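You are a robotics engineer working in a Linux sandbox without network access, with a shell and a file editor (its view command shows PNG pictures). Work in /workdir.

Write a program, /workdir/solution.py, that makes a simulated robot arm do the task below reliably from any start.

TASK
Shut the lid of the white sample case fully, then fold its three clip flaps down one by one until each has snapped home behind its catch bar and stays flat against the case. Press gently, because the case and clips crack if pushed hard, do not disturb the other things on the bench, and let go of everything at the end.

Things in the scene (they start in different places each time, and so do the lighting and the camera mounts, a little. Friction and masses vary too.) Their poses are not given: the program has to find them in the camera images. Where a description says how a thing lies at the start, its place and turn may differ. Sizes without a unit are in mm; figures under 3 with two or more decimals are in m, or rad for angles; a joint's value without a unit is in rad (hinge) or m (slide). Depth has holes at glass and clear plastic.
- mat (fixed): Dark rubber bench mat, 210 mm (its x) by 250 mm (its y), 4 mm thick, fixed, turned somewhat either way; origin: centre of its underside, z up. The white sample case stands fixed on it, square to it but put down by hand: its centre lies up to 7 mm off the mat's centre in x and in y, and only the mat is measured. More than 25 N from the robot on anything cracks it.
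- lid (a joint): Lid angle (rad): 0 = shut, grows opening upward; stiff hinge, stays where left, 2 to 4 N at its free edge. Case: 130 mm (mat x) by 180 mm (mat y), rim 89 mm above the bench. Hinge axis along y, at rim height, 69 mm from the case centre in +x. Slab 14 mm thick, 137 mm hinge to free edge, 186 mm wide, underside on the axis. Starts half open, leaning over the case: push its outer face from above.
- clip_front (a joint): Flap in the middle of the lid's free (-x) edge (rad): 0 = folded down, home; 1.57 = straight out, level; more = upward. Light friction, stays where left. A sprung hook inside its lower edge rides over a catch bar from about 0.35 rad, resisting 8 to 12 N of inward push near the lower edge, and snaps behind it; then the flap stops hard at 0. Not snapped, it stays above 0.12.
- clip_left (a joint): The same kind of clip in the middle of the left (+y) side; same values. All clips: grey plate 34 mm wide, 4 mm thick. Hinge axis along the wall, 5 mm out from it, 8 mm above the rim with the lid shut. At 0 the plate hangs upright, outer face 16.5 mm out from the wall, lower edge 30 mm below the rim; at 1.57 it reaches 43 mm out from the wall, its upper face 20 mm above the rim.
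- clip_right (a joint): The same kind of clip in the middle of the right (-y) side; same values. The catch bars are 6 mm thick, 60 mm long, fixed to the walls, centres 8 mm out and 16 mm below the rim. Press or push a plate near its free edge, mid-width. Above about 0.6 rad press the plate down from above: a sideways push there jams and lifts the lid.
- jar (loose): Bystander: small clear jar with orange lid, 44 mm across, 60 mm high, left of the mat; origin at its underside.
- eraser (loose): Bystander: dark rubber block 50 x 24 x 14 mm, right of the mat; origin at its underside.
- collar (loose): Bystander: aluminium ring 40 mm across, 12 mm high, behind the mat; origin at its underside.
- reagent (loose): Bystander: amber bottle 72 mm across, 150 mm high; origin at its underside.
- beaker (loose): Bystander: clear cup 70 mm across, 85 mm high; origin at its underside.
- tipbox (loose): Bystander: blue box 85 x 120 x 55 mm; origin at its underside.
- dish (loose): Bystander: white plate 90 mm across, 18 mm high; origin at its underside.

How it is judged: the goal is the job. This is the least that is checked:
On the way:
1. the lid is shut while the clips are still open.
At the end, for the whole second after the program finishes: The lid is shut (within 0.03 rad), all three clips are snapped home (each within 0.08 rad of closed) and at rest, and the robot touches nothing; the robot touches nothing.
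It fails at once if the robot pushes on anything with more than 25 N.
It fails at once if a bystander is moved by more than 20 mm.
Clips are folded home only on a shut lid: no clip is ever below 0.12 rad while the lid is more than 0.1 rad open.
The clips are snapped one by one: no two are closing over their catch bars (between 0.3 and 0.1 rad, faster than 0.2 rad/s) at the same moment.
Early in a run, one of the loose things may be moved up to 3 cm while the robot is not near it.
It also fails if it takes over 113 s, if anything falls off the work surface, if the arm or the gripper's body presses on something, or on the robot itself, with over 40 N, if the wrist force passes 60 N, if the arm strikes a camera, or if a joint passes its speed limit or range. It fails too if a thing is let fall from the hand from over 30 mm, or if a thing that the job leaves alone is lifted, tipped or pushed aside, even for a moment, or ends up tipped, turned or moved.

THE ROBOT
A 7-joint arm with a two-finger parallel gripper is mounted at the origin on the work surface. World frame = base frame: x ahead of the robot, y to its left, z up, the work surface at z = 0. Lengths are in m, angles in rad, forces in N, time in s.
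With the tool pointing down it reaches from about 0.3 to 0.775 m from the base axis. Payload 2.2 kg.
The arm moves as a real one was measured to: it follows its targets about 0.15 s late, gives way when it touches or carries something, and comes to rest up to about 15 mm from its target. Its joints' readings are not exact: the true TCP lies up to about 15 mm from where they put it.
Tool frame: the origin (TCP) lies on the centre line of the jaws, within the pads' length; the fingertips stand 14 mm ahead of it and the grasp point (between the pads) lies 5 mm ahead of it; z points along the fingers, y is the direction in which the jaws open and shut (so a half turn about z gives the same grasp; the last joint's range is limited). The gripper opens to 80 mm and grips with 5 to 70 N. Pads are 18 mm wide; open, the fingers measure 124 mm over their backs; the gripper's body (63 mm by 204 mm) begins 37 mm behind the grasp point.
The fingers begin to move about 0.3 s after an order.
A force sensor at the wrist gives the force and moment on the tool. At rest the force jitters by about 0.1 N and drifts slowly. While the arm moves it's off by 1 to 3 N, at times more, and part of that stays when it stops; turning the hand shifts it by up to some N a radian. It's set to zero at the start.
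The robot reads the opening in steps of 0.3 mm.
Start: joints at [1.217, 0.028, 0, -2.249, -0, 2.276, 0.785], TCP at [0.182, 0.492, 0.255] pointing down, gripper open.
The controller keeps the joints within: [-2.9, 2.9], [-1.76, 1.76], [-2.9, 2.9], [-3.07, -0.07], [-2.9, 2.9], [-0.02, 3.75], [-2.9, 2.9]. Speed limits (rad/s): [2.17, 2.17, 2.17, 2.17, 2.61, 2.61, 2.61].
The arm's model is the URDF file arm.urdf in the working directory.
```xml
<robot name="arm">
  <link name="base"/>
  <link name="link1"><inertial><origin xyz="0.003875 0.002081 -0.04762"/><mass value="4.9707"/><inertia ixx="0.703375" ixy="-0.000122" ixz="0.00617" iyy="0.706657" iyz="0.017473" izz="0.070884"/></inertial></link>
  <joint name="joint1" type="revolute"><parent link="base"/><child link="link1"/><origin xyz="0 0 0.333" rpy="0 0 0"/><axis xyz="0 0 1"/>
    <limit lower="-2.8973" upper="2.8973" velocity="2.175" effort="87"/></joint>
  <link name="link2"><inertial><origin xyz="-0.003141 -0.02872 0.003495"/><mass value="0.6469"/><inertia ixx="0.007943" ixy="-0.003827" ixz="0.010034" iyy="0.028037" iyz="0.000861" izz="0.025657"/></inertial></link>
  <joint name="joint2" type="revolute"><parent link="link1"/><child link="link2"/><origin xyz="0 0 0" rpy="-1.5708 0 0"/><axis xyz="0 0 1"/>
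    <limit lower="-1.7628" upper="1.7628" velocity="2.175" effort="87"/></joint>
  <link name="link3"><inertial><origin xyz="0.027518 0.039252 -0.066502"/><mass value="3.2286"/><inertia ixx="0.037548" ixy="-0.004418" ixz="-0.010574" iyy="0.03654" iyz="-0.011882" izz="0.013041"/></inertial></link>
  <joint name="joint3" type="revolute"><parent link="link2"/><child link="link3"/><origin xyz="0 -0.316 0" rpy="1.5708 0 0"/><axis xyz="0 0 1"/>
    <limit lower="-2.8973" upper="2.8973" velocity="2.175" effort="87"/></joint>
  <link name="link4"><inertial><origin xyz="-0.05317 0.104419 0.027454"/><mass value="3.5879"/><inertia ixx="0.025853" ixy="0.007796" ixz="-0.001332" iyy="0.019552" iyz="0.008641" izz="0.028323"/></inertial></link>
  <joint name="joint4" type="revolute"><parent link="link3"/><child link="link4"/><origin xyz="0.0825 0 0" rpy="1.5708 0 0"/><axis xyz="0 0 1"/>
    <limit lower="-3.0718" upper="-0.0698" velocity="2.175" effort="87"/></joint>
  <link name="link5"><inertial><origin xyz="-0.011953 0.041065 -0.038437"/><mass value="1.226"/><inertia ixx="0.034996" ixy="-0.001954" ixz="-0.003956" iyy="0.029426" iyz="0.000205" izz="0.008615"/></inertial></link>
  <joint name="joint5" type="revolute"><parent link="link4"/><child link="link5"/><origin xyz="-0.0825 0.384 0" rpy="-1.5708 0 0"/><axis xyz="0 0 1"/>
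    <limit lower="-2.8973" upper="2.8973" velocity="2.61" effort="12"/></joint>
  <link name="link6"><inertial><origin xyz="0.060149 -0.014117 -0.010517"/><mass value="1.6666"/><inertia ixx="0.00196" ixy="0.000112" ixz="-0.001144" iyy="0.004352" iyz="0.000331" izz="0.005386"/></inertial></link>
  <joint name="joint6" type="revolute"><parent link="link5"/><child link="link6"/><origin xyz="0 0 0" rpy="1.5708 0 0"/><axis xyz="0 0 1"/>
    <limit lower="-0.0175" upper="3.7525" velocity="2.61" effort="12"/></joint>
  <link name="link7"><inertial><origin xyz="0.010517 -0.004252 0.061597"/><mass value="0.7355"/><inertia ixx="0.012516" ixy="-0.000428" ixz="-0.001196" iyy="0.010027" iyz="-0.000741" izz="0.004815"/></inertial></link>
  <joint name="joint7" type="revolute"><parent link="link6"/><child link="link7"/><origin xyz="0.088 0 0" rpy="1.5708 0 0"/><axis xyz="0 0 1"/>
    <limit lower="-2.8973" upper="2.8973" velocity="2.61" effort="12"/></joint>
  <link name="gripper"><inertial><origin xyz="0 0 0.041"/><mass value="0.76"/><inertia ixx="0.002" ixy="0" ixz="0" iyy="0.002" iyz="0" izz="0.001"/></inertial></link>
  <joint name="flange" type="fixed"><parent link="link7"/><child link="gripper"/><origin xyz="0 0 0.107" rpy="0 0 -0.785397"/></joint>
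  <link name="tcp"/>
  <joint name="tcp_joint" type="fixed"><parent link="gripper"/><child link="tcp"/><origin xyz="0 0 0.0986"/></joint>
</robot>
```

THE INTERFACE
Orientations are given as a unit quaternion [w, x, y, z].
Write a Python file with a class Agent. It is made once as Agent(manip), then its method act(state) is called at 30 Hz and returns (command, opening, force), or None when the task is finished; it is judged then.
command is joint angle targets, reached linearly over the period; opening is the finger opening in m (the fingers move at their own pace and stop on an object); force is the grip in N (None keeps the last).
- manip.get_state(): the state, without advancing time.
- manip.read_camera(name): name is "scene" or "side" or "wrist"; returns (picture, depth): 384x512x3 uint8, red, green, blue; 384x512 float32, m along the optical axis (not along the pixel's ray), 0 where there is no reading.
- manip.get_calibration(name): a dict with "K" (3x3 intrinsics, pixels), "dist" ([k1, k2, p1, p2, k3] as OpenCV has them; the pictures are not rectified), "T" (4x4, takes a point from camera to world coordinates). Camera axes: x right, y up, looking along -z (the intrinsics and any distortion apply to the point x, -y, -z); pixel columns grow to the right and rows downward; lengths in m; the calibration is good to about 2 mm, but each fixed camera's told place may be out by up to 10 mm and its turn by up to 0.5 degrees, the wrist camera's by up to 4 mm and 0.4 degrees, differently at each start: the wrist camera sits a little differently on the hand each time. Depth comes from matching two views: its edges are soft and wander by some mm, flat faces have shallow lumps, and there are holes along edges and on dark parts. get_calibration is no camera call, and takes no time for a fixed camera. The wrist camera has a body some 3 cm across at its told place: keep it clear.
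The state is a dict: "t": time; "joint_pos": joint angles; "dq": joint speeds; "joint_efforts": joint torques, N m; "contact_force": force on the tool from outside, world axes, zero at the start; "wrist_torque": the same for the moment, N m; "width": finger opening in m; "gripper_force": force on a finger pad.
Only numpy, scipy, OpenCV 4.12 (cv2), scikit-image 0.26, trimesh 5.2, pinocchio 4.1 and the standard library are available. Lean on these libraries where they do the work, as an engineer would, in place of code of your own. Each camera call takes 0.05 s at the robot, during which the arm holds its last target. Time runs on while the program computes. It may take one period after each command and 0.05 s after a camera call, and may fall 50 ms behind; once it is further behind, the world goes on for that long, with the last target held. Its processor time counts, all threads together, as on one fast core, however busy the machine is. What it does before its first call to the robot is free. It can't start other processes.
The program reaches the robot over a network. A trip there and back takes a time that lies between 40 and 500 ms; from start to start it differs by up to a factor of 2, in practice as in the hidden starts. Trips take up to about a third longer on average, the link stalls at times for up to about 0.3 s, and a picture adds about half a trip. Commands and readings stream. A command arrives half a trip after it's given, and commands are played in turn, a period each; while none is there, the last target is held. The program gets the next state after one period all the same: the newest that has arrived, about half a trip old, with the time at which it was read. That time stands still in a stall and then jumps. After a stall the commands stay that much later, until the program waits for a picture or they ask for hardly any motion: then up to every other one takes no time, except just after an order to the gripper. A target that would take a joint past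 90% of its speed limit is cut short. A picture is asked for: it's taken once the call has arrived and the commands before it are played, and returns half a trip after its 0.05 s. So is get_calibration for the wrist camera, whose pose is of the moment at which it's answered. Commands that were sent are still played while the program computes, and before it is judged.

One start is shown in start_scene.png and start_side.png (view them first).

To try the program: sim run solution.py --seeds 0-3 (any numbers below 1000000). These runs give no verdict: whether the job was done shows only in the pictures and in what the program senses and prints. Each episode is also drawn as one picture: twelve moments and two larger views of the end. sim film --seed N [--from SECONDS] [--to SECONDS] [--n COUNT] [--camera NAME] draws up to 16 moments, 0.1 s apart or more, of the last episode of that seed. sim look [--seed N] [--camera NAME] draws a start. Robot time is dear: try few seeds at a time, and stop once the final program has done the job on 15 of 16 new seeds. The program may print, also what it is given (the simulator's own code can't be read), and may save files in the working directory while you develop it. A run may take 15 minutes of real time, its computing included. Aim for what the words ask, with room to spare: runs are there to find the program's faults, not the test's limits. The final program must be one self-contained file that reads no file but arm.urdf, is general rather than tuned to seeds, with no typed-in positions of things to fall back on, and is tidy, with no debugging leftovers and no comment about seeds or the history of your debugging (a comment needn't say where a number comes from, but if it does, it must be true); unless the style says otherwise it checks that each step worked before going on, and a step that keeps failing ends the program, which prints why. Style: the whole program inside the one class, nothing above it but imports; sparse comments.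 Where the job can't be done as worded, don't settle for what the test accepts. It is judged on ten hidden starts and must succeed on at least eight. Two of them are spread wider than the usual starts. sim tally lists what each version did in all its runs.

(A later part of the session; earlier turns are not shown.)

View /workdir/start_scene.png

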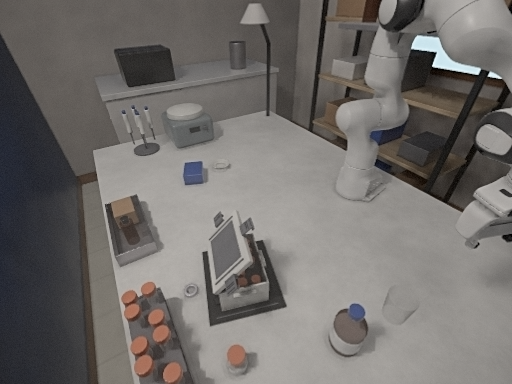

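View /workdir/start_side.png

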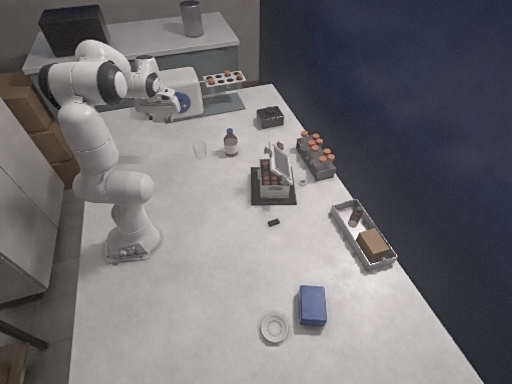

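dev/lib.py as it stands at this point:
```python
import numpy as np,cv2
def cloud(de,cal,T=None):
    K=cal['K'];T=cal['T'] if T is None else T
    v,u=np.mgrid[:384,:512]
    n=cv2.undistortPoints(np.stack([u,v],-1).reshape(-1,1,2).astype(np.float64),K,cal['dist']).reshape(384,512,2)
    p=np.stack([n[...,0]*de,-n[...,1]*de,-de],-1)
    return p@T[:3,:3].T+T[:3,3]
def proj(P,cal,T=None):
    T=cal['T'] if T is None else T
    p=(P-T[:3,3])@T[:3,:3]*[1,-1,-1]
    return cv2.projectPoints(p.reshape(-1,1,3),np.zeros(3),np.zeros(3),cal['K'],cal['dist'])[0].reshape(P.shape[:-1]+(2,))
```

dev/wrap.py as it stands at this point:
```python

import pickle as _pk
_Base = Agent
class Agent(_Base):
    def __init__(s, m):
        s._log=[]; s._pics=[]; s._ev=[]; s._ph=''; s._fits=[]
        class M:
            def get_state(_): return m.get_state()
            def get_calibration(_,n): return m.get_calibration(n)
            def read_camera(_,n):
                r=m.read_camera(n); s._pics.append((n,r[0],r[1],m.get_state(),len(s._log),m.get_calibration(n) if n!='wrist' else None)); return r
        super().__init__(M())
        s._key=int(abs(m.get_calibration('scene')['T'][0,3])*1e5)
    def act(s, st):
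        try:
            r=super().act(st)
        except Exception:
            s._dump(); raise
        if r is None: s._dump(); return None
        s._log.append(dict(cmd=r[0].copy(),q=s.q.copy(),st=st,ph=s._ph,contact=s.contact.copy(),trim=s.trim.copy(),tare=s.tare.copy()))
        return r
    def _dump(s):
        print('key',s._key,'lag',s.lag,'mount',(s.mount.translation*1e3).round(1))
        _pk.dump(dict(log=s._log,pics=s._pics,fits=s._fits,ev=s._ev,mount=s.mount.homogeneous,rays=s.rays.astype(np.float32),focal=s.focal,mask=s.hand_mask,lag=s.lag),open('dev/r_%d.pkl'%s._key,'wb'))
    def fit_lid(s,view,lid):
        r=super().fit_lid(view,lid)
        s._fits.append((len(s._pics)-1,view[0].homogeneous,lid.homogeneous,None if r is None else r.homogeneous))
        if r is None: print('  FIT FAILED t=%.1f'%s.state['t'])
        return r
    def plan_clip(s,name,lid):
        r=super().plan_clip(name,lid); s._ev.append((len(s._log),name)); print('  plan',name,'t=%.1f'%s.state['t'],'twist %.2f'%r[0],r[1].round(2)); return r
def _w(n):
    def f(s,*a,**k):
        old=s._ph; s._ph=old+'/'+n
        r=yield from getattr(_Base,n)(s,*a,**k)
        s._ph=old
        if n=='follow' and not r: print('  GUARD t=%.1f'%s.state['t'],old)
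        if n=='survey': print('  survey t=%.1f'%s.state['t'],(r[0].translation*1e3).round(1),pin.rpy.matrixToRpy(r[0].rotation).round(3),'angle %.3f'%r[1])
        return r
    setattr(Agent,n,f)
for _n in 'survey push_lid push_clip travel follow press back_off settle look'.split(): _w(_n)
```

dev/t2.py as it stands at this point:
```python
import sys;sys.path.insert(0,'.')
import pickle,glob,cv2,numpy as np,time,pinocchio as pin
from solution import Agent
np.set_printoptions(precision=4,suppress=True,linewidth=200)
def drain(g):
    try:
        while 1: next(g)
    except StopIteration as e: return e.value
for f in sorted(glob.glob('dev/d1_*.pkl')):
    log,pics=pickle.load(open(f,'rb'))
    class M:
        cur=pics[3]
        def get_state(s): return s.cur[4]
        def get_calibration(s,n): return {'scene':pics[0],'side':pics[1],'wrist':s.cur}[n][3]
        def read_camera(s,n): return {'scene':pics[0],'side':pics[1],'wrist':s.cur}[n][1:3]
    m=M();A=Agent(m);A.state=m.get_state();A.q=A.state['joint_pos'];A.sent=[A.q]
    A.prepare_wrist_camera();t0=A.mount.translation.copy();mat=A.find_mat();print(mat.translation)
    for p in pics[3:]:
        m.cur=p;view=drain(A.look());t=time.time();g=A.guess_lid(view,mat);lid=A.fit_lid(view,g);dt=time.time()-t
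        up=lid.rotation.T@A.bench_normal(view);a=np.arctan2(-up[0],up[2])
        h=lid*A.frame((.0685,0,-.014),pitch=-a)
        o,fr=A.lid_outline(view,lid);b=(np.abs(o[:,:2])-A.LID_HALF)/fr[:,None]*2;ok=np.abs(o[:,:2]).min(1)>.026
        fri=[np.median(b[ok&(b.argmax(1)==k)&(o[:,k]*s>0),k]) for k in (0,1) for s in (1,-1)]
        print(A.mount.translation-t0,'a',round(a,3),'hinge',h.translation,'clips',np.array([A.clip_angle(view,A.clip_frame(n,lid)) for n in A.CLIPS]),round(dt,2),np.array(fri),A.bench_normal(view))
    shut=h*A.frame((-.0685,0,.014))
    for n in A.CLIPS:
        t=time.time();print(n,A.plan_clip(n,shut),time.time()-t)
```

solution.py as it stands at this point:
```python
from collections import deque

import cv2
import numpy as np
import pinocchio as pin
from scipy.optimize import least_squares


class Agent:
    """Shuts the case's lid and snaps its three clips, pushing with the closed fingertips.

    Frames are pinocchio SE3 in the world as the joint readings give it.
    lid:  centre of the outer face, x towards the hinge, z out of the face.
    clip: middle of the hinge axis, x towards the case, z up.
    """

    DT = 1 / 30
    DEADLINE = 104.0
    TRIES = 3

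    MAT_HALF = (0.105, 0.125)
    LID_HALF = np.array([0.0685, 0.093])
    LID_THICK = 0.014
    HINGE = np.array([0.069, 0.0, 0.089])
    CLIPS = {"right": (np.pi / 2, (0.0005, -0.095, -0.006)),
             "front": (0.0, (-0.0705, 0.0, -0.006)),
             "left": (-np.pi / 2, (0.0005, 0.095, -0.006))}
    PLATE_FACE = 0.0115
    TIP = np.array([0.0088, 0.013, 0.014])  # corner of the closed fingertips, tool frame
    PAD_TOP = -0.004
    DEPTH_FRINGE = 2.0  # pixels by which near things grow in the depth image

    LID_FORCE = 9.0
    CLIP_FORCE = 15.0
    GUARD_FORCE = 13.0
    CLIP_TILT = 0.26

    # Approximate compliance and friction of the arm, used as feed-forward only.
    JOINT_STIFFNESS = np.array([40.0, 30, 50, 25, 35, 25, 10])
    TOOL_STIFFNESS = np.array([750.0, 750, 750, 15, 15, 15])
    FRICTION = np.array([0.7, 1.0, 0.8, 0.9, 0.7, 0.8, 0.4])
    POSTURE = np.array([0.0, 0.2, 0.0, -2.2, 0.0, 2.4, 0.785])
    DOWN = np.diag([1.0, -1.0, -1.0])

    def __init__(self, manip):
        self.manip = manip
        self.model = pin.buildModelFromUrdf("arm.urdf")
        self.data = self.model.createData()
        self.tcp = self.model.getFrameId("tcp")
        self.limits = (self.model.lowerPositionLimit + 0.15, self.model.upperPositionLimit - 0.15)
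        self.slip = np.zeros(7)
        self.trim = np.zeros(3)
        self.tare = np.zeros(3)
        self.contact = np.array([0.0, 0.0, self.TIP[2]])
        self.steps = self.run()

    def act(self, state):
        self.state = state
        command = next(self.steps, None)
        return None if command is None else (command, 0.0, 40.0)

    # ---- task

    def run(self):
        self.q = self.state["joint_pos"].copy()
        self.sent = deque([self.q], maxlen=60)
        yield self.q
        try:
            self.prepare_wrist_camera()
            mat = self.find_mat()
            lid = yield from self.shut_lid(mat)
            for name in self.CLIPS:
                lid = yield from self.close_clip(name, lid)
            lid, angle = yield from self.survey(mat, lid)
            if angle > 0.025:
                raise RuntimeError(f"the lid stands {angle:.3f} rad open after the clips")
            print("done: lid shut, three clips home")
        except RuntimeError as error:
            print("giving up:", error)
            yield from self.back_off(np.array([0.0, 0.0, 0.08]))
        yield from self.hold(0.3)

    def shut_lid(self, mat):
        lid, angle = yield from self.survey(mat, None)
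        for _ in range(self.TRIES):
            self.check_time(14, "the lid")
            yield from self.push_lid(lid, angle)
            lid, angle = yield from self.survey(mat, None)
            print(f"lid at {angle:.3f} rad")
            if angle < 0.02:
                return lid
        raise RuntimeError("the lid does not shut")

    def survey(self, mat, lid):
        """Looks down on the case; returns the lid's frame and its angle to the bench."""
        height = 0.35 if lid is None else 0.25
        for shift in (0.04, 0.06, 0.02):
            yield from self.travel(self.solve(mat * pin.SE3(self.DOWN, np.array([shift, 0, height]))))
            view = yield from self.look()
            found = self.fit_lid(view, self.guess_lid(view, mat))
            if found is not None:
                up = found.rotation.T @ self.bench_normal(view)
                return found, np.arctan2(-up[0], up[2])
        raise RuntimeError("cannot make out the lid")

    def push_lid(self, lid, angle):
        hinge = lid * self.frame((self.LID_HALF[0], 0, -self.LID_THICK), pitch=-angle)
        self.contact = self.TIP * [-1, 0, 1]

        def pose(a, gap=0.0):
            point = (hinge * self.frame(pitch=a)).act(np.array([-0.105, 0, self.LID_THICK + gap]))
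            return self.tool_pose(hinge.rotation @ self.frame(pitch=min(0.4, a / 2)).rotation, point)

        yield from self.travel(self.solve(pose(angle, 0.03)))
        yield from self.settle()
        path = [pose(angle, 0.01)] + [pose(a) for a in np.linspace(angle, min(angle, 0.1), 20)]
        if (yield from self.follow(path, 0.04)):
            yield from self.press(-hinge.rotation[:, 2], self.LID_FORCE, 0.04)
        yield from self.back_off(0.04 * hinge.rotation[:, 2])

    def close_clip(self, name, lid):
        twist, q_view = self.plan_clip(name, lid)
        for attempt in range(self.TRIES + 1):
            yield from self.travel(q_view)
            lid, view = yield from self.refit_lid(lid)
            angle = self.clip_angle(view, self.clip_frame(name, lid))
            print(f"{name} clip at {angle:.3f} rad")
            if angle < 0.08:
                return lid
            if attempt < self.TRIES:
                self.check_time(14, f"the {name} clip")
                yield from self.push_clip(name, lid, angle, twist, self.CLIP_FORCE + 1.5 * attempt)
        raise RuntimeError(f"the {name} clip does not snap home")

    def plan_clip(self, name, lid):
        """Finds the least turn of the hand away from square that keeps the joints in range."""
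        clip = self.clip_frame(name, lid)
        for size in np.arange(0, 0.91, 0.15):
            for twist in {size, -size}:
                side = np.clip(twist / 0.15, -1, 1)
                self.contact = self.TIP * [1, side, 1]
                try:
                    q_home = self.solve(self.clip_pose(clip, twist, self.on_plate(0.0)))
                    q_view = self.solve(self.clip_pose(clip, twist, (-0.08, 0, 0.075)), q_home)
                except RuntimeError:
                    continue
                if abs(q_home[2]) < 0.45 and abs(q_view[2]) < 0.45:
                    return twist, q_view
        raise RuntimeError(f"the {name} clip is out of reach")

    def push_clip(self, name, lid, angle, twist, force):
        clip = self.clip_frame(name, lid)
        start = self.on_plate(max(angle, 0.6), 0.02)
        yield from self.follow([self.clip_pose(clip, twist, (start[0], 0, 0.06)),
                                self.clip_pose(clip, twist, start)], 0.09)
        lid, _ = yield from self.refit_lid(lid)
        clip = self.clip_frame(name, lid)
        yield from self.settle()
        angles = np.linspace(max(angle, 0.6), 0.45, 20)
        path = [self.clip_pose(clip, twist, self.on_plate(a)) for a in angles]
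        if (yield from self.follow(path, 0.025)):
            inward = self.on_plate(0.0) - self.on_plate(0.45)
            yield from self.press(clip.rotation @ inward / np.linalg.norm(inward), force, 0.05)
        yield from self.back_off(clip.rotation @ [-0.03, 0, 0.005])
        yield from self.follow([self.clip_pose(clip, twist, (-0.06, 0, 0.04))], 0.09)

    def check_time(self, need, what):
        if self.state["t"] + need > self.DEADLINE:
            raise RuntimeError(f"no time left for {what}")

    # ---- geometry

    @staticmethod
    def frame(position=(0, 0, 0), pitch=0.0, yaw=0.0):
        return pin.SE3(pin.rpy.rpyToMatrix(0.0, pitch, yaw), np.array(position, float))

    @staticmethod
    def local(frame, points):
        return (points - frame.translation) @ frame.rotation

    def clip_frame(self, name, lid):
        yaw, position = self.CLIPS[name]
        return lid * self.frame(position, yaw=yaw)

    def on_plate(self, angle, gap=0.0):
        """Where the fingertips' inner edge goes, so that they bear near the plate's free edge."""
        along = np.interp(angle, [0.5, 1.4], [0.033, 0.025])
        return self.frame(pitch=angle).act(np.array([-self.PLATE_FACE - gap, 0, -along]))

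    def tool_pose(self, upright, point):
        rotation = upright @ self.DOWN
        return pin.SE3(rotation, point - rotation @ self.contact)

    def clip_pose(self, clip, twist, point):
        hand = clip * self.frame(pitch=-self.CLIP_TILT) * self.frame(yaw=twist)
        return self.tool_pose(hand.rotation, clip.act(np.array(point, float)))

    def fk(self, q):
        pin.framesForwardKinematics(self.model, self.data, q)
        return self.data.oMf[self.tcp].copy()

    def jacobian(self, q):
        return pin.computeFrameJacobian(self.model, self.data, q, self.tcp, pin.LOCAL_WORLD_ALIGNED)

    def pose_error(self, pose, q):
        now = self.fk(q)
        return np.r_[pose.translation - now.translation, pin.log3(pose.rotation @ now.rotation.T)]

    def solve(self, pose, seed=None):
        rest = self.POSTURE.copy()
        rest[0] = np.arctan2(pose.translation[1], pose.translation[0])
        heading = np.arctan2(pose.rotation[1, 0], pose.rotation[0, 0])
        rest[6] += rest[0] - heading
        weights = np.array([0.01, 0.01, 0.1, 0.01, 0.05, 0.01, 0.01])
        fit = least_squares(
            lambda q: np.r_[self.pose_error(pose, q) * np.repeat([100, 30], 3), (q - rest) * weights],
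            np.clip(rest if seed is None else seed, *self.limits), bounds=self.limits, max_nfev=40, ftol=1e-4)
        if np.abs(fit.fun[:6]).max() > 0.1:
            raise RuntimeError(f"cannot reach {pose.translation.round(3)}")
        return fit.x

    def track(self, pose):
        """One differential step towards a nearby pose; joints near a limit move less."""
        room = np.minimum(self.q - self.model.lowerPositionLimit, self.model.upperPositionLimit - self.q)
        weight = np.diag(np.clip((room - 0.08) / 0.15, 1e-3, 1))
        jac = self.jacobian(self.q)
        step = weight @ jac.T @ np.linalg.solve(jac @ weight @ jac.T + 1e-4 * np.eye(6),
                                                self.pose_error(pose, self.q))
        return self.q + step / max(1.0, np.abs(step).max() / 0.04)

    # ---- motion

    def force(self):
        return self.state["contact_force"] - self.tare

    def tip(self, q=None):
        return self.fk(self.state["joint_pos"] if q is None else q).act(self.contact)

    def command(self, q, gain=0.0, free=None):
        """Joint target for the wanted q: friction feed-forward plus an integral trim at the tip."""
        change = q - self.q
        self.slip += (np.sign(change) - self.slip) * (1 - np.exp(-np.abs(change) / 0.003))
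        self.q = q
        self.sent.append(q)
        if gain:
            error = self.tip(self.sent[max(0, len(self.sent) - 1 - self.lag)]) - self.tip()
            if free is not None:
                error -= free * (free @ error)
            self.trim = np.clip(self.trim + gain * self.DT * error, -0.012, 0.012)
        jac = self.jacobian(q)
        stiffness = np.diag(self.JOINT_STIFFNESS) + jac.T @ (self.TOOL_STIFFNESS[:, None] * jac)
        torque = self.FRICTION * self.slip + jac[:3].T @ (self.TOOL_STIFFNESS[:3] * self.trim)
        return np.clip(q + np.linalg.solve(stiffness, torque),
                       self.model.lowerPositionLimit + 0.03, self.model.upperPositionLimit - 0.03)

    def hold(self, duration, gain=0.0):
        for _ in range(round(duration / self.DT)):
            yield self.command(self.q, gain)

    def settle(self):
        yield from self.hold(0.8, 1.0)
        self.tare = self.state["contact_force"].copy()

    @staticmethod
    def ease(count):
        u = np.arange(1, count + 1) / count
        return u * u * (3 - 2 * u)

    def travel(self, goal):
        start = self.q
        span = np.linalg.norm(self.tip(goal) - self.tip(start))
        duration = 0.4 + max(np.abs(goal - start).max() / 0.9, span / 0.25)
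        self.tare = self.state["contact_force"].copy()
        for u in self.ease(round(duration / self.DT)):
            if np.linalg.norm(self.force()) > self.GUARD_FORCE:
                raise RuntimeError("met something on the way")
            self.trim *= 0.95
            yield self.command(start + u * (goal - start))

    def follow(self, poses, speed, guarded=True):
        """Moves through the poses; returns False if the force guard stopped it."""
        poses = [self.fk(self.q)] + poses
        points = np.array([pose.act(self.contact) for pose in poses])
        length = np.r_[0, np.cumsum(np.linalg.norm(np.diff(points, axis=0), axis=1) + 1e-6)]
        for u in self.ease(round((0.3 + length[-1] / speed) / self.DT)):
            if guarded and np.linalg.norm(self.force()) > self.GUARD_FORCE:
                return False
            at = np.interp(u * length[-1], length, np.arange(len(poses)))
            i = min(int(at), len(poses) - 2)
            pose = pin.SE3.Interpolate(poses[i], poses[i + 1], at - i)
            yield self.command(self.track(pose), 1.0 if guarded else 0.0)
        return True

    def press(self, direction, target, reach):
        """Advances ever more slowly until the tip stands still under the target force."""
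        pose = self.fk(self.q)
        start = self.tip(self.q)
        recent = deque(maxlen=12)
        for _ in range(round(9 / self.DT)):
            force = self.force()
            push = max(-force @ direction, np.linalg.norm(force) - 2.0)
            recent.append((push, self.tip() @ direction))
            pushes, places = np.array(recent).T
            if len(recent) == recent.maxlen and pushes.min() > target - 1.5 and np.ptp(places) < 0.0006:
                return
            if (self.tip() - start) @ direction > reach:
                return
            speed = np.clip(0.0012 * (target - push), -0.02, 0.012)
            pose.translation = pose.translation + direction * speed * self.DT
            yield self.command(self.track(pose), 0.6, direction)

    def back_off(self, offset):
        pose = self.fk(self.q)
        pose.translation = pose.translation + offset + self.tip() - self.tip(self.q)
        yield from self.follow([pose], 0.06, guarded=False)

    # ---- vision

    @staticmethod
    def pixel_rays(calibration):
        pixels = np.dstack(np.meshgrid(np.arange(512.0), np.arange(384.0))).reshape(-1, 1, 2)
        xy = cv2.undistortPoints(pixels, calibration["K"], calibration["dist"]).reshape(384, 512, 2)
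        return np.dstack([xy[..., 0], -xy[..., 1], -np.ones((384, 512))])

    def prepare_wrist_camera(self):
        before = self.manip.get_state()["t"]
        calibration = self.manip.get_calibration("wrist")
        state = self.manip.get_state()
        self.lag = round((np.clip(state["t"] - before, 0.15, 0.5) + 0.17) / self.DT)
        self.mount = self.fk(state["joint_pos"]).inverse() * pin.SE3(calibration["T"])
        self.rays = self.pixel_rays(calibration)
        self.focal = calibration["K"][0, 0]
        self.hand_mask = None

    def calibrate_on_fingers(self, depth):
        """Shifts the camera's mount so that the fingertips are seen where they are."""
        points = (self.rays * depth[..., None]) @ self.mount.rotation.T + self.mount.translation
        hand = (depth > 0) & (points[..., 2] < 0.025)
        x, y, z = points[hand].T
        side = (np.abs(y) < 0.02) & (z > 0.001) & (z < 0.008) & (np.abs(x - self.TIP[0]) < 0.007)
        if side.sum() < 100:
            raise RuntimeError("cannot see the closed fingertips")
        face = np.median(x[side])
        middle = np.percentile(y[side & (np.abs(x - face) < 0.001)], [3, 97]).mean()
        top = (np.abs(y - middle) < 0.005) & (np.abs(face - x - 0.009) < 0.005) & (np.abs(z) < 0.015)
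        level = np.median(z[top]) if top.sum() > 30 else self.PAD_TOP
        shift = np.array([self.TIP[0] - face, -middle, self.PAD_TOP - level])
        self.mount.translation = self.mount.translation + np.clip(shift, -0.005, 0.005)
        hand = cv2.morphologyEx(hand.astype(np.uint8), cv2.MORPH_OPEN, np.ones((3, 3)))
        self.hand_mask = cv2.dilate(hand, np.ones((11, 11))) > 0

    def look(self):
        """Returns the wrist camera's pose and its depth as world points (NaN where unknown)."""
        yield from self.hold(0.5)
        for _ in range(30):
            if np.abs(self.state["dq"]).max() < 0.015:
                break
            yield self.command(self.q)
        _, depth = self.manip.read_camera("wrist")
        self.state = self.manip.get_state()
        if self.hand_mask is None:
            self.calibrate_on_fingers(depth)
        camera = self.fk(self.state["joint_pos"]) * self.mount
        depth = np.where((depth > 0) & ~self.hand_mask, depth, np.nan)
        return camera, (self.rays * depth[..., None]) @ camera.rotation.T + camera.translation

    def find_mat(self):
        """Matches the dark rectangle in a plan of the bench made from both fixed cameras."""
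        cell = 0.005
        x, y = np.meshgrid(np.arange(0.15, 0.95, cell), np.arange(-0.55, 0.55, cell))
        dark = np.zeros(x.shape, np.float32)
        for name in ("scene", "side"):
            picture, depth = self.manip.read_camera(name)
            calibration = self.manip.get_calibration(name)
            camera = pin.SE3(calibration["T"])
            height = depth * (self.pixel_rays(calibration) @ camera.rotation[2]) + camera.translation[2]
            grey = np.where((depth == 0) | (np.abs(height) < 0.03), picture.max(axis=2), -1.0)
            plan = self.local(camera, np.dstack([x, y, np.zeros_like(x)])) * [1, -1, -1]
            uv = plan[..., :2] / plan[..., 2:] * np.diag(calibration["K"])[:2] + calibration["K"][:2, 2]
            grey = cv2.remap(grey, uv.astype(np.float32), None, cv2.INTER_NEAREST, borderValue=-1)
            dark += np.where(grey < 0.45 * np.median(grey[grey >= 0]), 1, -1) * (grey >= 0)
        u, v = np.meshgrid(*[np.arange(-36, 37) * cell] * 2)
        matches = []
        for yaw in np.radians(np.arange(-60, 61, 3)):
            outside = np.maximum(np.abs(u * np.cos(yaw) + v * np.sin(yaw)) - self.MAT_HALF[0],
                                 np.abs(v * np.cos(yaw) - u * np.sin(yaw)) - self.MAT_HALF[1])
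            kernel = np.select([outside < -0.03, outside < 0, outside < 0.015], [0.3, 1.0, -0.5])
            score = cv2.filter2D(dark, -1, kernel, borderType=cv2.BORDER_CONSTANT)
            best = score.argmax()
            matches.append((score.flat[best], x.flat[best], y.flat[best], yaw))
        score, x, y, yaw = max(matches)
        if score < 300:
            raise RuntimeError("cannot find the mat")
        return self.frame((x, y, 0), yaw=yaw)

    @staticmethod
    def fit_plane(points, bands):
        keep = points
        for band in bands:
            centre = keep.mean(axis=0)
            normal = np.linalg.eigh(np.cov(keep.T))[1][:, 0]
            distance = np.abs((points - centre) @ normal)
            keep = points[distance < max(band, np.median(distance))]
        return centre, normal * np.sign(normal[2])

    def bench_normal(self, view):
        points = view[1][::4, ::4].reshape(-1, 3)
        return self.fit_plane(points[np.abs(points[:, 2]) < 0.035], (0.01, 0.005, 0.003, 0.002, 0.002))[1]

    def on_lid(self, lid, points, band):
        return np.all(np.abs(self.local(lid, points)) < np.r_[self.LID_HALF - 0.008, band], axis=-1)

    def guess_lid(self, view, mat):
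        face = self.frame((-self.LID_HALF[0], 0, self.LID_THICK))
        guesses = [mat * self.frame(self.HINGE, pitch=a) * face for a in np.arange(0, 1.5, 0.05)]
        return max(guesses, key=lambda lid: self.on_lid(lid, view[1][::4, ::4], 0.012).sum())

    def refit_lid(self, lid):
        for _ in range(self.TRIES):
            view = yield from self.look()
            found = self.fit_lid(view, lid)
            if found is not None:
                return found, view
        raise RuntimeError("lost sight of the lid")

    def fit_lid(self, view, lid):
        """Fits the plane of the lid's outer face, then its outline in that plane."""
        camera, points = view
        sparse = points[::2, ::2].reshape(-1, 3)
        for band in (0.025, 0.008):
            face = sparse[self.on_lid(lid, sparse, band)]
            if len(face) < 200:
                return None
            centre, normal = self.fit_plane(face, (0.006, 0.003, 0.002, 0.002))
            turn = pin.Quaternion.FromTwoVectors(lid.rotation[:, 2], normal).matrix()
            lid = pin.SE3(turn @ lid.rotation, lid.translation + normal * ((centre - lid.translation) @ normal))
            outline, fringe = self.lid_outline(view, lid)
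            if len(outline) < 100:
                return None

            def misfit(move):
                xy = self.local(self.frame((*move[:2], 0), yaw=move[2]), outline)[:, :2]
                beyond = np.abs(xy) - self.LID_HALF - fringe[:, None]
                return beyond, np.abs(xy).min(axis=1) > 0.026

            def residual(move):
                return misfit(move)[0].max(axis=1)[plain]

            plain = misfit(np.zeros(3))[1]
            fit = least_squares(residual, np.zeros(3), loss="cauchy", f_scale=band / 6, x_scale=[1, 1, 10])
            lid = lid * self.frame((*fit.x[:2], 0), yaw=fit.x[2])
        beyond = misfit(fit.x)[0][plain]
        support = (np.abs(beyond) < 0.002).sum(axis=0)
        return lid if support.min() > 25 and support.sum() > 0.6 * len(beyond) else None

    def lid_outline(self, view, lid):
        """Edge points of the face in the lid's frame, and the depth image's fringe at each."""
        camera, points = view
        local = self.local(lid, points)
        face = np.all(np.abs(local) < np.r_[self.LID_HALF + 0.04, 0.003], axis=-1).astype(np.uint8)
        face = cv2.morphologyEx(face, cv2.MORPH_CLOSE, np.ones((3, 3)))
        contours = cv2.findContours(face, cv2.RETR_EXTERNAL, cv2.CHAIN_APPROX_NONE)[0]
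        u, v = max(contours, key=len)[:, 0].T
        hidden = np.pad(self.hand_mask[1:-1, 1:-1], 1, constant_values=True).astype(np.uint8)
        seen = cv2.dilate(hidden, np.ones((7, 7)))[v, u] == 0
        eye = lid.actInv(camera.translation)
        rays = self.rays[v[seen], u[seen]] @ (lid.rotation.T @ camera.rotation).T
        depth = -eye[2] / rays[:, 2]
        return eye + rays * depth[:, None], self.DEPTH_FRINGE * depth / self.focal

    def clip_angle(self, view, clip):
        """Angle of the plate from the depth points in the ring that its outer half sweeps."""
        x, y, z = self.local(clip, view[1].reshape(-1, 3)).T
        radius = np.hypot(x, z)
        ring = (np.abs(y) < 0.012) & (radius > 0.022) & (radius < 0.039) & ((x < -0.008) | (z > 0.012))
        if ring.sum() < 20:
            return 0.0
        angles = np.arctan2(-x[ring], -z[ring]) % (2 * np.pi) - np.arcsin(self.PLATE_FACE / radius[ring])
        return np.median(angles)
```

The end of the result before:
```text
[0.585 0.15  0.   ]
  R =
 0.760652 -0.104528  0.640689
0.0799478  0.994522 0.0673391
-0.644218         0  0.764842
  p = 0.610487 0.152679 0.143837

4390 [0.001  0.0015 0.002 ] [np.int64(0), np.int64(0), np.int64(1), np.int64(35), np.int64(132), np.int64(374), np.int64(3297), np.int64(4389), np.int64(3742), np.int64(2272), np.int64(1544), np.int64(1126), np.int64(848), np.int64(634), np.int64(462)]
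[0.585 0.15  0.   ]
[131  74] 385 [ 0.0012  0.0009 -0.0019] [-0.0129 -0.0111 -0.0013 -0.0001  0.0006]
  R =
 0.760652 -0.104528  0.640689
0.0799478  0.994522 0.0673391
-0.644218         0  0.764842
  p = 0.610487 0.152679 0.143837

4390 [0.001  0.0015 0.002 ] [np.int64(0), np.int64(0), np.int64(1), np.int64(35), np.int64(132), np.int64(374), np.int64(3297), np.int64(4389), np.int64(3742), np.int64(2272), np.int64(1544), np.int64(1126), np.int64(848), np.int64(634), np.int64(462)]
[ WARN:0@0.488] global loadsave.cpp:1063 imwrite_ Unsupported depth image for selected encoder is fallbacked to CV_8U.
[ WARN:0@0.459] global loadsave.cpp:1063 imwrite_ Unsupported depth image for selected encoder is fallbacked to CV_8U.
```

```bash
cd /workdir; sed 's/^        up=lid.rotation.T.*/        P=view[1];pts=P.reshape(-1,3);c,n=A.fit_plane(pts[A.on_lid(g,pts,.02)],(.006,.003,.002));d=np.nan_to_num((P-c)@n,nan=-1);im=cv2.applyColorMap(np.clip(d\/.006*128+128,0,255).astype(np.uint8),cv2.COLORMAP_TURBO);cv2.imwrite("dev\/v%d.png"%(f>"dev\/d1_8"),cv2.resize(np.hstack([im[100:300,100:400],p[1][100:300,100:400,::-1]]),None,fx=3,fy=3,interpolation=0));break/; /shut/d;/for n in A.CLIPS:/d' dev/t2.py > dev/t3.py; python dev/t3.py; python -c "
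import cv2,numpy as np
cv2.imwrite('dev/v.png',np.vstack([cv2.imread('dev/v0.png'),cv2.imread('dev/v1.png')]))"
```

View /workdir/dev/v.png

```text
[0.585 0.15  0.   ]
[ 0.53 -0.02  0.  ]
```

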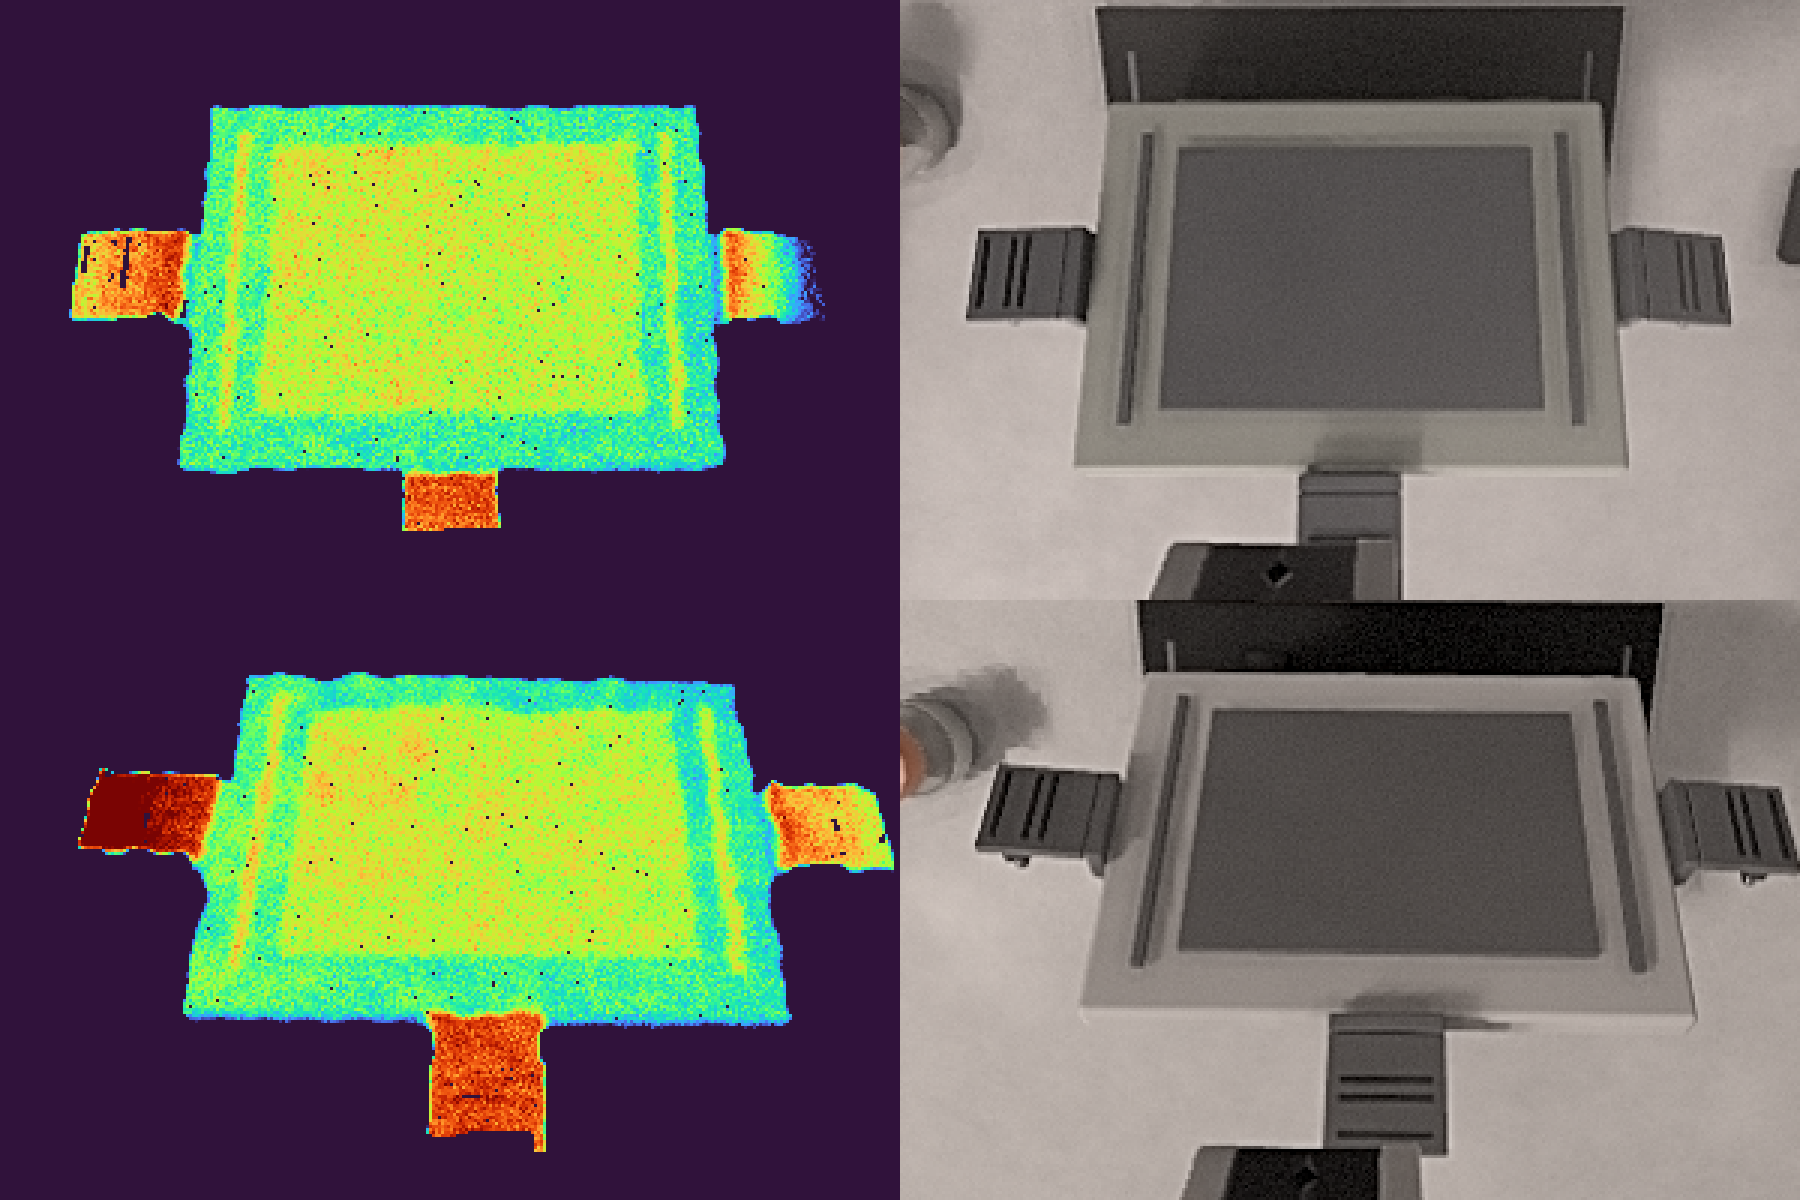

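```bash
cd /workdir; python - <<'E'
s=open('solution.py').read()
a=s.index('    def fit_lid(');b=s.index('    def clip_angle(')
s=s[:a]+'''    def fit_lid(self, view, lid):
        """Fits the plane of the lid's outer face and its outline in that plane, by turns."""
        points = view[1].reshape(-1, 3)
        points = points[self.on_lid(lid, points, 0.04, margin=-0.04)]
        for rough in (True, False, False):
            if rough:
                face = points[self.on_lid(lid, points, 0.025)][::4]
            else:  # only the bare border, as the label stands proud of the slab
                face = points[self.on_lid(lid, points, 0.006, 0.003) & ~self.on_lid(lid, points, 0.006, 0.011)]
            if len(face) < 200:
                return None
            centre, normal = self.fit_plane(face, (0.006, 0.003, 0.002, 0.0015))
            turn = pin.Quaternion.FromTwoVectors(lid.rotation[:, 2], normal).matrix()
            lid = pin.SE3(turn @ lid.rotation, lid.translation + normal * ((centre - lid.translation) @ normal))
            outline = self.lid_outline(view, lid, 0.005 if rough else 0.003)
            outline = outline[np.abs(outline[:, :2]).min(axis=1) > 0.026]
            if len(outline) < 60:
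                return None

            def beyond(move):
                return np.abs(self.local(self.frame((*move[:2], 0), yaw=move[2]), outline)[:, :2]) - self.LID_HALF

            move = least_squares(lambda move: beyond(move).max(axis=1), np.zeros(3), loss="cauchy",
                                 f_scale=0.005 if rough else 0.0015, x_scale=[1, 1, 10]).x
            lid = lid * self.frame((*move[:2], 0), yaw=move[2])
        support = (np.abs(beyond(move)) < 0.0025).sum(axis=0)
        return lid if support.min() > 25 and support.sum() > 0.6 * len(outline) else None

    def lid_outline(self, view, lid, band):
        """Edge points of the face, in the lid's frame, leaving out where the view is cut off."""
        camera, points = view
        face = self.on_lid(lid, points, band, margin=-0.04) | (self.on_lid(lid, points, 0.006, 0.011))
        face = cv2.morphologyEx(face.astype(np.uint8), cv2.MORPH_CLOSE, np.ones((3, 3)))
        contours = cv2.findContours(face, cv2.RETR_EXTERNAL, cv2.CHAIN_APPROX_NONE)[0]
        u, v = max(contours, key=len)[:, 0].T
        hidden = np.pad(self.hand_mask[1:-1, 1:-1], 1, constant_values=True).astype(np.uint8)
        seen = cv2.dilate(hidden, np.ones((7, 7)))[v, u] == 0
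        eye = lid.actInv(camera.translation)
        rays = self.rays[v[seen], u[seen]] @ (lid.rotation.T @ camera.rotation).T
        return eye - rays * eye[2] / rays[:, 2:]

'''+s[b:]
s=s.replace('''    def on_lid(self, lid, points, band):
        return np.all(np.abs(self.local(lid, points)) < np.r_[self.LID_HALF - 0.008, band], axis=-1)''','''    def on_lid(self, lid, points, band, margin=0.008):
        return np.all(np.abs(self.local(lid, points)) < np.r_[self.LID_HALF - margin, band], axis=-1)''')
s=s.replace('''    DEPTH_FRINGE = 2.0  # pixels by which near things grow in the depth image
''','').replace('''        self.focal = calibration["K"][0, 0]
''','')
open('solution.py','w').write(s)
E
sed -i 's/focal=s.focal,//' dev/wrap.py
sed -i 's/o,fr=A.lid_outline(view,lid);b=(np.abs(o\[:,:2\])-A.LID_HALF)\/fr\[:,None\]\*2/o=A.lid_outline(view,lid,.003);b=(np.abs(o[:,:2])-A.LID_HALF)/' dev/t2.py; python dev/t2.py
```

```text
[0.585 0.15  0.   ]
Traceback (most recent call last):
  File "/workdir/dev/t2.py", line 20, in <module>
    up=lid.rotation.T@A.bench_normal(view);a=np.arctan2(-up[0],up[2])
       ^^^^^^^^^^^^
AttributeError: 'NoneType' object has no attribute 'rotation'
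```

```bash
cd /workdir; python - <<'E'
s=open('solution.py').read()
s=s.replace("        support = (np","        print(move,len(face),[np.percentile(beyond(move)[(beyond(move).argmax(1)==k)&(outline[:,k]*g>0),k],[10,50,90]) for k in (0,1) for g in (1,-1)])\n        support = (np")
open('dev/sdbg.py','w').write(s)
E
sed 's/from solution/from sdbg/; s/^        up=lid.rot/        if lid is None: continue\n&/; /shut/d;/for n in A.CLIPS:/d' dev/t2.py > dev/t3.py; python dev/t3.py
```

```text
[0.585 0.15  0.   ]
[-0.     -0.0001  0.0003] 3737 [array([-0.0054, -0.0043, -0.0041]), array([-0.0013, -0.0003, -0.0002]), array([-0.0012, -0.0004,  0.0003]), array([-0.0072, -0.0064, -0.0054])]
[-0.     -0.     -0.0009] 6661 [array([-0.0045, -0.0025,  0.0003]), array([-0.0062, -0.0014,  0.0002]), array([-0.005 , -0.0037, -0.0011]), array([-0.0052, -0.0038, -0.0007])]
[-0.     -0.     -0.0013] 6539 [array([-0.0048, -0.0029,  0.0001]), array([-0.0056, -0.0017,  0.0001]), array([-0.0062, -0.0041, -0.0012]), array([-0.0055, -0.0026, -0.0009])]
[ 0.53 -0.02  0.  ]
[ 0.0001  0.0002 -0.0013] 3866 [array([-0.0048, -0.0037, -0.0025]), array([-0.0013, -0.0006, -0.    ]), array([-0.0075, -0.0068, -0.0061]), array([-0.0013, -0.0006,  0.0006])]
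[-0.0001  0.0001  0.0012] 7792 [array([-0.0045, -0.0022, -0.0006]), array([-0.0049, -0.0037, -0.0004]), array([-0.0077, -0.0062, -0.0049]), array([-0.0027, -0.0007,  0.0006])]
[-0.      0.0001  0.0009] 7688 [array([-0.0058, -0.0022, -0.0005]), array([-0.0053, -0.0032, -0.0001]), array([-0.0073, -0.0056, -0.0035]), array([-0.0037, -0.001 ,  0.0004])]
```

```bash
cd /workdir; cat > dev/t4.py <<'E'
exec(open('dev/t2.py').read().split('    for p in pics[3:]')[0].replace("for f in sorted","rows=[]\nfor f in sorted")+'''
    row=[]
    for p in pics[3:5]:
        m.cur=p;view=drain(A.look());g=A.guess_lid(view,mat);pts=view[1].reshape(-1,3)
        c,n=A.fit_plane(pts[A.on_lid(g,pts,.02)],(.006,.003,.002))
        cb,nb=A.fit_plane(pts[abs(pts[:,2])<.03],(.01,.005,.003,.002));print('bench',cb,nb)
        R=pin.Quaternion.FromTwoVectors(g.rotation[:,2],n).matrix()@g.rotation
        lid=pin.SE3(R,g.translation+n*((c-g.translation)@n-.001))
        X,Y=np.meshgrid(np.arange(-.15,.15,.0005),np.arange(-.15,.15,.0005))
        from lib import proj
        W=np.dstack([-Y,-X,0*X])@lid.rotation.T+lid.translation
        uv=proj(W,p[3],view[0].homogeneous).astype(np.float32)
        im=cv2.remap(p[1][...,::-1].copy(),uv,None,cv2.INTER_CUBIC)
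        gr=im.mean(2)
        def pk(a):
            from scipy.signal import find_peaks
            d=abs(np.gradient(a));return find_peaks(d,height=1.5)[0]*.5-150
        print('y edges',pk(gr[380:390].mean(0)),'x edges',pk(gr[:,380:390].mean(1)))
        mk=cv2.remap((abs(np.nan_to_num(A.local(lid,view[1])[...,2],nan=1))<.004).astype(np.uint8),uv,None,0)
        print('   depth',np.flatnonzero(mk[385])[[0,-1]]*.5-150,np.flatnonzero(mk[:,385])[[0,-1]]*.5-150)
        cv2.drawContours(im,cv2.findContours(mk,0,1)[0],-1,(0,0,255));row.append(im)
        W=np.dstack([-Y,-X,0*X])@mat.rotation.T+mat.translation;W[...,2]=cb[2]+.004-(W[...,:2]-cb[:2])@nb[:2]
        im=cv2.remap(p[1][...,::-1].copy(),proj(W,p[3],view[0].homogeneous).astype(np.float32),None,cv2.INTER_CUBIC)
        print('   mat',[(np.flatnonzero(im[r].mean(1)<80)[[0,-1]]*.5-150) for r in range(80,160,10) if (im[r].mean(1)<80).sum()>200][:3])
    rows.append(np.hstack(row))
cv2.imwrite('dev/v.png',np.vstack(rows))
''')
E
python dev/t4.py
```

View /workdir/dev/v.png

```text
[0.585 0.15  0.   ]
bench [0.5707 0.109  0.0081] [-0.02    0.0119  0.9997]
y edges [-124.   -88.   -86.5  -84.   -79.5  -77.   -75.   -73.   -70.   -68.5  -66.5  -64.5  -61.5  -59.5  -57.5  -47.   -30.   -28.    -7.5    6.    27.    28.5   49.5   64.    68.5   70.5   72.5   77.
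   79.    80.5   82.    84.    85.5   87.5   95.5   97. ] x edges [-147.  -141.  -131.5 -129.5 -108.  -105.5 -104.  -101.5  -77.   -74.5  -73.   -69.   -67.   -65.5  -63.   -59.5  -51.   -47.5  -45.   -42.   -38.   -33.   -32.   -19.     3.5    5.5    6.5   14.5
   26.    35.5   36.5   49.    51.5   54.    57.5   67.5   70.    73.5  129.5  132.   134.5  136.   139.5]
   depth [-85.5  94. ] [-60.5  71. ]
   mat [array([-72., 127.]), array([-120.5,  127.5]), array([-120. ,  127.5])]
bench [0.4603 0.0771 0.0057] [-0.02    0.0142  0.9997]
y edges [-148.  -143.  -140.   -89.5  -87.5  -86.   -83.5  -79.5  -77.5  -75.   -73.5  -71.5  -70.   -68.5  -65.5  -63.5  -62.   -60.   -58.   -41.   -21.    52.5   68.5   70.5   72.5   75.    76.5   78.5
   80.    82.    83.5   86.    95.    96.5   98. ] x edges [-148.5 -141.5 -140.  -135.  -126.  -124.  -118.  -116.5 -114.5 -113.  -110.  -106.   -93.   -91.5  -87.5  -86.   -85.   -82.   -80.   -78.5  -76.5  -75.   -73.5  -68.5  -67.   -65.   -62.   -60.
  -50.   -48.5  -46.5  -44.5  -43.   -19.   -18.    35.    50.5   52.    54.    68.    70.    72.   122.   124.5  138.5  144.   146.5]
   depth [-85.  95.] [-63.5  71. ]
   mat [array([-100.5,  127. ]), array([-120.,  127.]), array([-120.,  127.])]
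[ 0.53 -0.02  0.  ]
bench [ 0.5013 -0.0264  0.0066] [-0.0154  0.0191  0.9997]
y edges [-80.  -77.5 -69.5 -66.5 -64.5 -63.  -61.5 -60.  -58.5 -55.5 -53.  -51.  -49.5 -33.5 -23.5 -22.  -10.5  -9.   -7.5  19.5  64.5  66.   67.   77.   79.   81.5  84.   85.5  87.5  89.   91.   92.5  94.
  97.   99.  103.5 105.  106.5 116.  120.5 124.  125. ] x edges [-113.5 -107.5 -104.  -101.5  -98.5  -96.   -94.   -88.   -86.   -81.5  -79.5  -72.   -70.   -67.5  -66.   -63.   -60.   -51.5  -45.   -42.5   -2.5   47.5   51.    54.    58.5   67.    69.    72.
   75.    77.    79.   122.5  146.   147.5]
   depth [-77.  102.5] [-60.   72.5]
   mat [array([-102. ,  145.5]), array([-101.5,  145.5]), array([-102. ,  145.5])]
bench [0.447  0.0172 0.004 ] [-0.0125  0.0229  0.9997]
y edges [-78.5 -77.5 -76.  -70.5 -68.  -66.  -64.5 -61.  -59.5 -55.  -51.  -49.  -24.5  78.   79.5  80.5  82.   83.5  86.5  87.5  89.   93.   94.   98.  104.  105.5 107. ] x edges [-133.  -131.5 -127.5 -125.5 -123.  -119.  -117.  -114.5 -113.  -111.  -110.  -108.5 -107.5 -106.5 -102.   -97.   -93.5  -90.5  -89.   -87.5  -85.   -83.   -82.   -81.   -80.   -78.   -76.   -75.
  -74.   -72.   -65.   -64.   -62.   -50.   -46.5  -44.5  -33.5  -27.5  -26.5   48.5   50.    52.    54.    57.    67.5   70.    71.5  116.   117.5  118.5  121.   122.5  127.   128.   129.   132.
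  133.5  135.   136.5  138. ]
   depth [-76. 103.] [-63.5  68. ]
   mat [array([-100.5,  146.5]), array([-100.5,  146.5]), array([-100.5,  146.5])]
```

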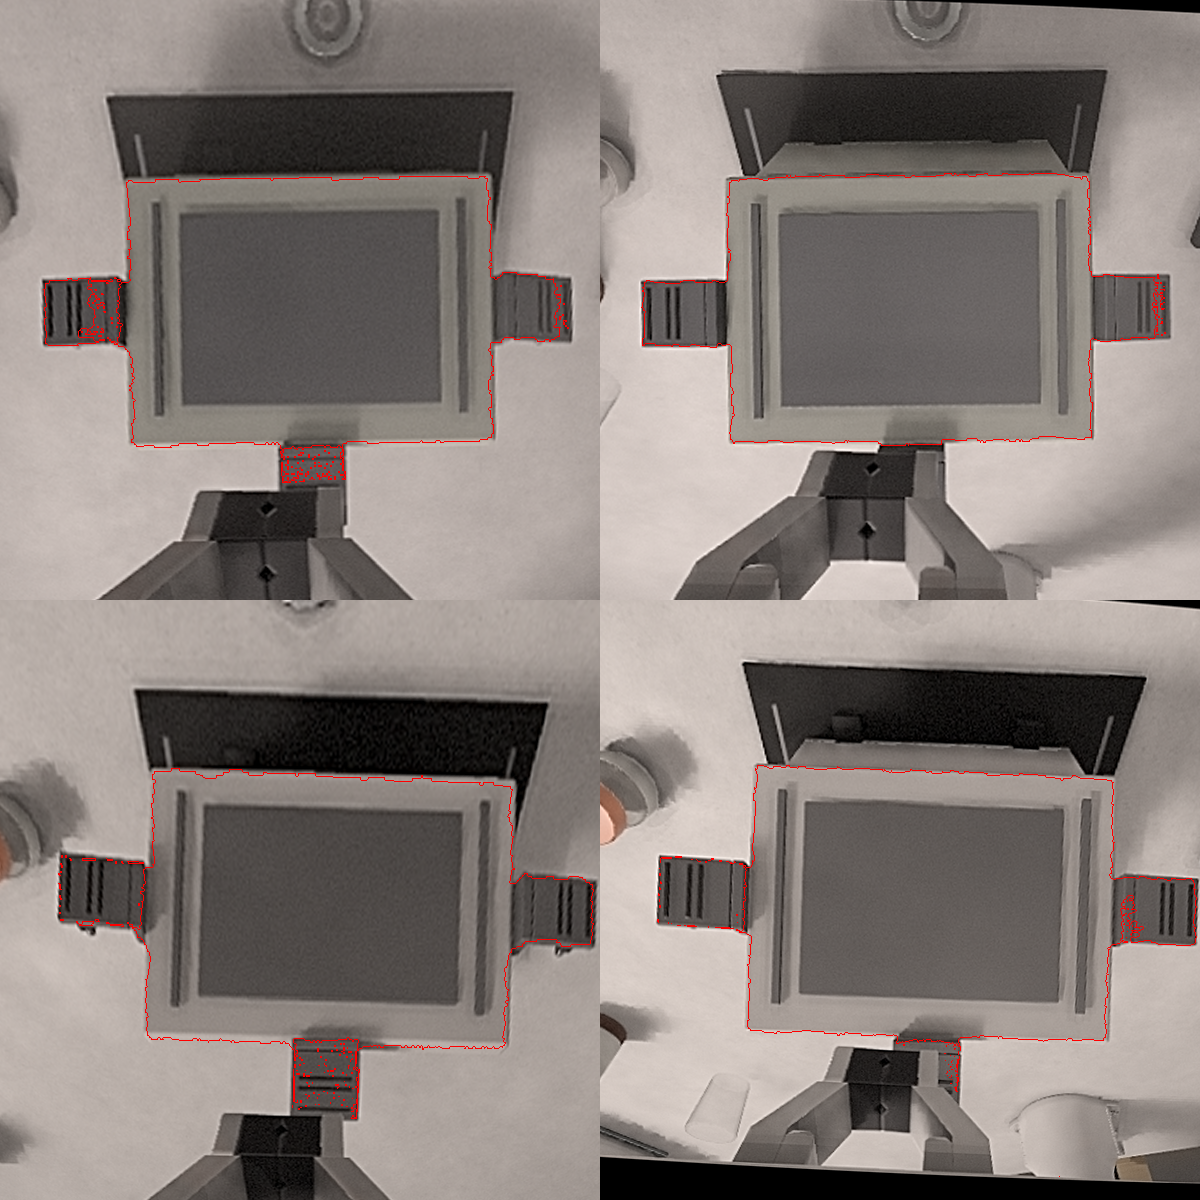

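```bash
cd /workdir; python - <<'E'
s=open('solution.py').read()
s=s.replace('''    LID_THICK = 0.014
''','''    FACE_HALF = np.array([0.066, 0.090])  # the outer face as the depth image shows it
    LID_THICK = 0.014
''')
s=s.replace("outline)[:, :2]) - self.LID_HALF","outline)[:, :2]) - self.FACE_HALF").replace("np.r_[self.LID_HALF - margin","np.r_[self.FACE_HALF - margin")
s=s.replace("self.on_lid(lid, points, 0.006, 0.003) & ~self.on_lid(lid, points, 0.006, 0.011)","self.on_lid(lid, points, 0.006, 0.002) & ~self.on_lid(lid, points, 0.006, 0.010)")
open('solution.py','w').write(s)
E
sed -i 's/-A.LID_HALF)/-A.FACE_HALF)/' dev/t2.py; python dev/t2.py
```

```text
[0.585 0.15  0.   ]
[0.001  0.0015 0.002 ] a 0.617 hinge [0.6565 0.1531 0.0987] clips [1.2748 0.     1.483 ] 0.08 [ 0.0001  0.0002 -0.0004 -0.0005] [-0.0199  0.0119  0.9997]
[0.001  0.0015 0.002 ] a 0.62 hinge [0.6566 0.1532 0.0968] clips [1.2778 0.     1.4819] 0.07 [ 0.0001 -0.0001 -0.0001 -0.0002] [-0.0198  0.0143  0.9997]
[0.001  0.0015 0.002 ] a 0.62 hinge [0.6565 0.1531 0.0967] clips [1.2836 0.     1.4782] 0.09 [-0.     -0.0001 -0.0003 -0.0005] [-0.0199  0.0146  0.9997]
right (np.float64(0.0), array([-0.1494,  0.3827,  0.0337, -1.9203,  0.2906,  2.2374, -1.2276])) 0.013795852661132812
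front (np.float64(0.0), array([ 0.2466, -0.1188,  0.0202, -2.7486, -0.2093,  2.8981,  1.1126])) 0.011981487274169922
left (np.float64(0.15), array([ 0.7599,  0.5728, -0.2056, -1.6408, -0.1685,  2.0924,  2.7473])) 0.015062093734741211
[ 0.53 -0.02  0.  ]
[ 0.0023 -0.0013  0.0009] a 0.854 hinge [ 0.5938 -0.0712  0.0996] clips [1.482  1.5639 1.6802] 0.07 [ 0.0004  0.0002 -0.0006 -0.0007] [-0.0153  0.0192  0.9997]
[ 0.0023 -0.0013  0.0009] a 0.858 hinge [ 0.5932 -0.0717  0.0968] clips [1.4721 0.     1.6861] 0.08 [-0.0001 -0.0001 -0.0006 -0.0006] [-0.0124  0.0228  0.9997]
[ 0.0023 -0.0013  0.0009] a 0.858 hinge [ 0.593  -0.072   0.0967] clips [1.4716 1.5656 1.6869] 0.07 [-0.0002 -0.0001 -0.0006 -0.0007] [-0.012   0.0231  0.9997]
right (np.float64(0.0), array([-0.4787,  0.0324,  0.0043, -2.4411,  0.3955,  2.4635, -1.0698])) 0.010368108749389648
front (np.float64(0.0), array([ 0.031 , -0.2555,  0.0696, -2.8594, -0.466 ,  2.7955,  1.8119])) 0.013971805572509766
left (np.float64(0.44999999999999996), array([ 0.3524,  0.5468, -0.1183, -1.6603, -0.1706,  2.0245,  2.7473])) 0.04172563552856445
```

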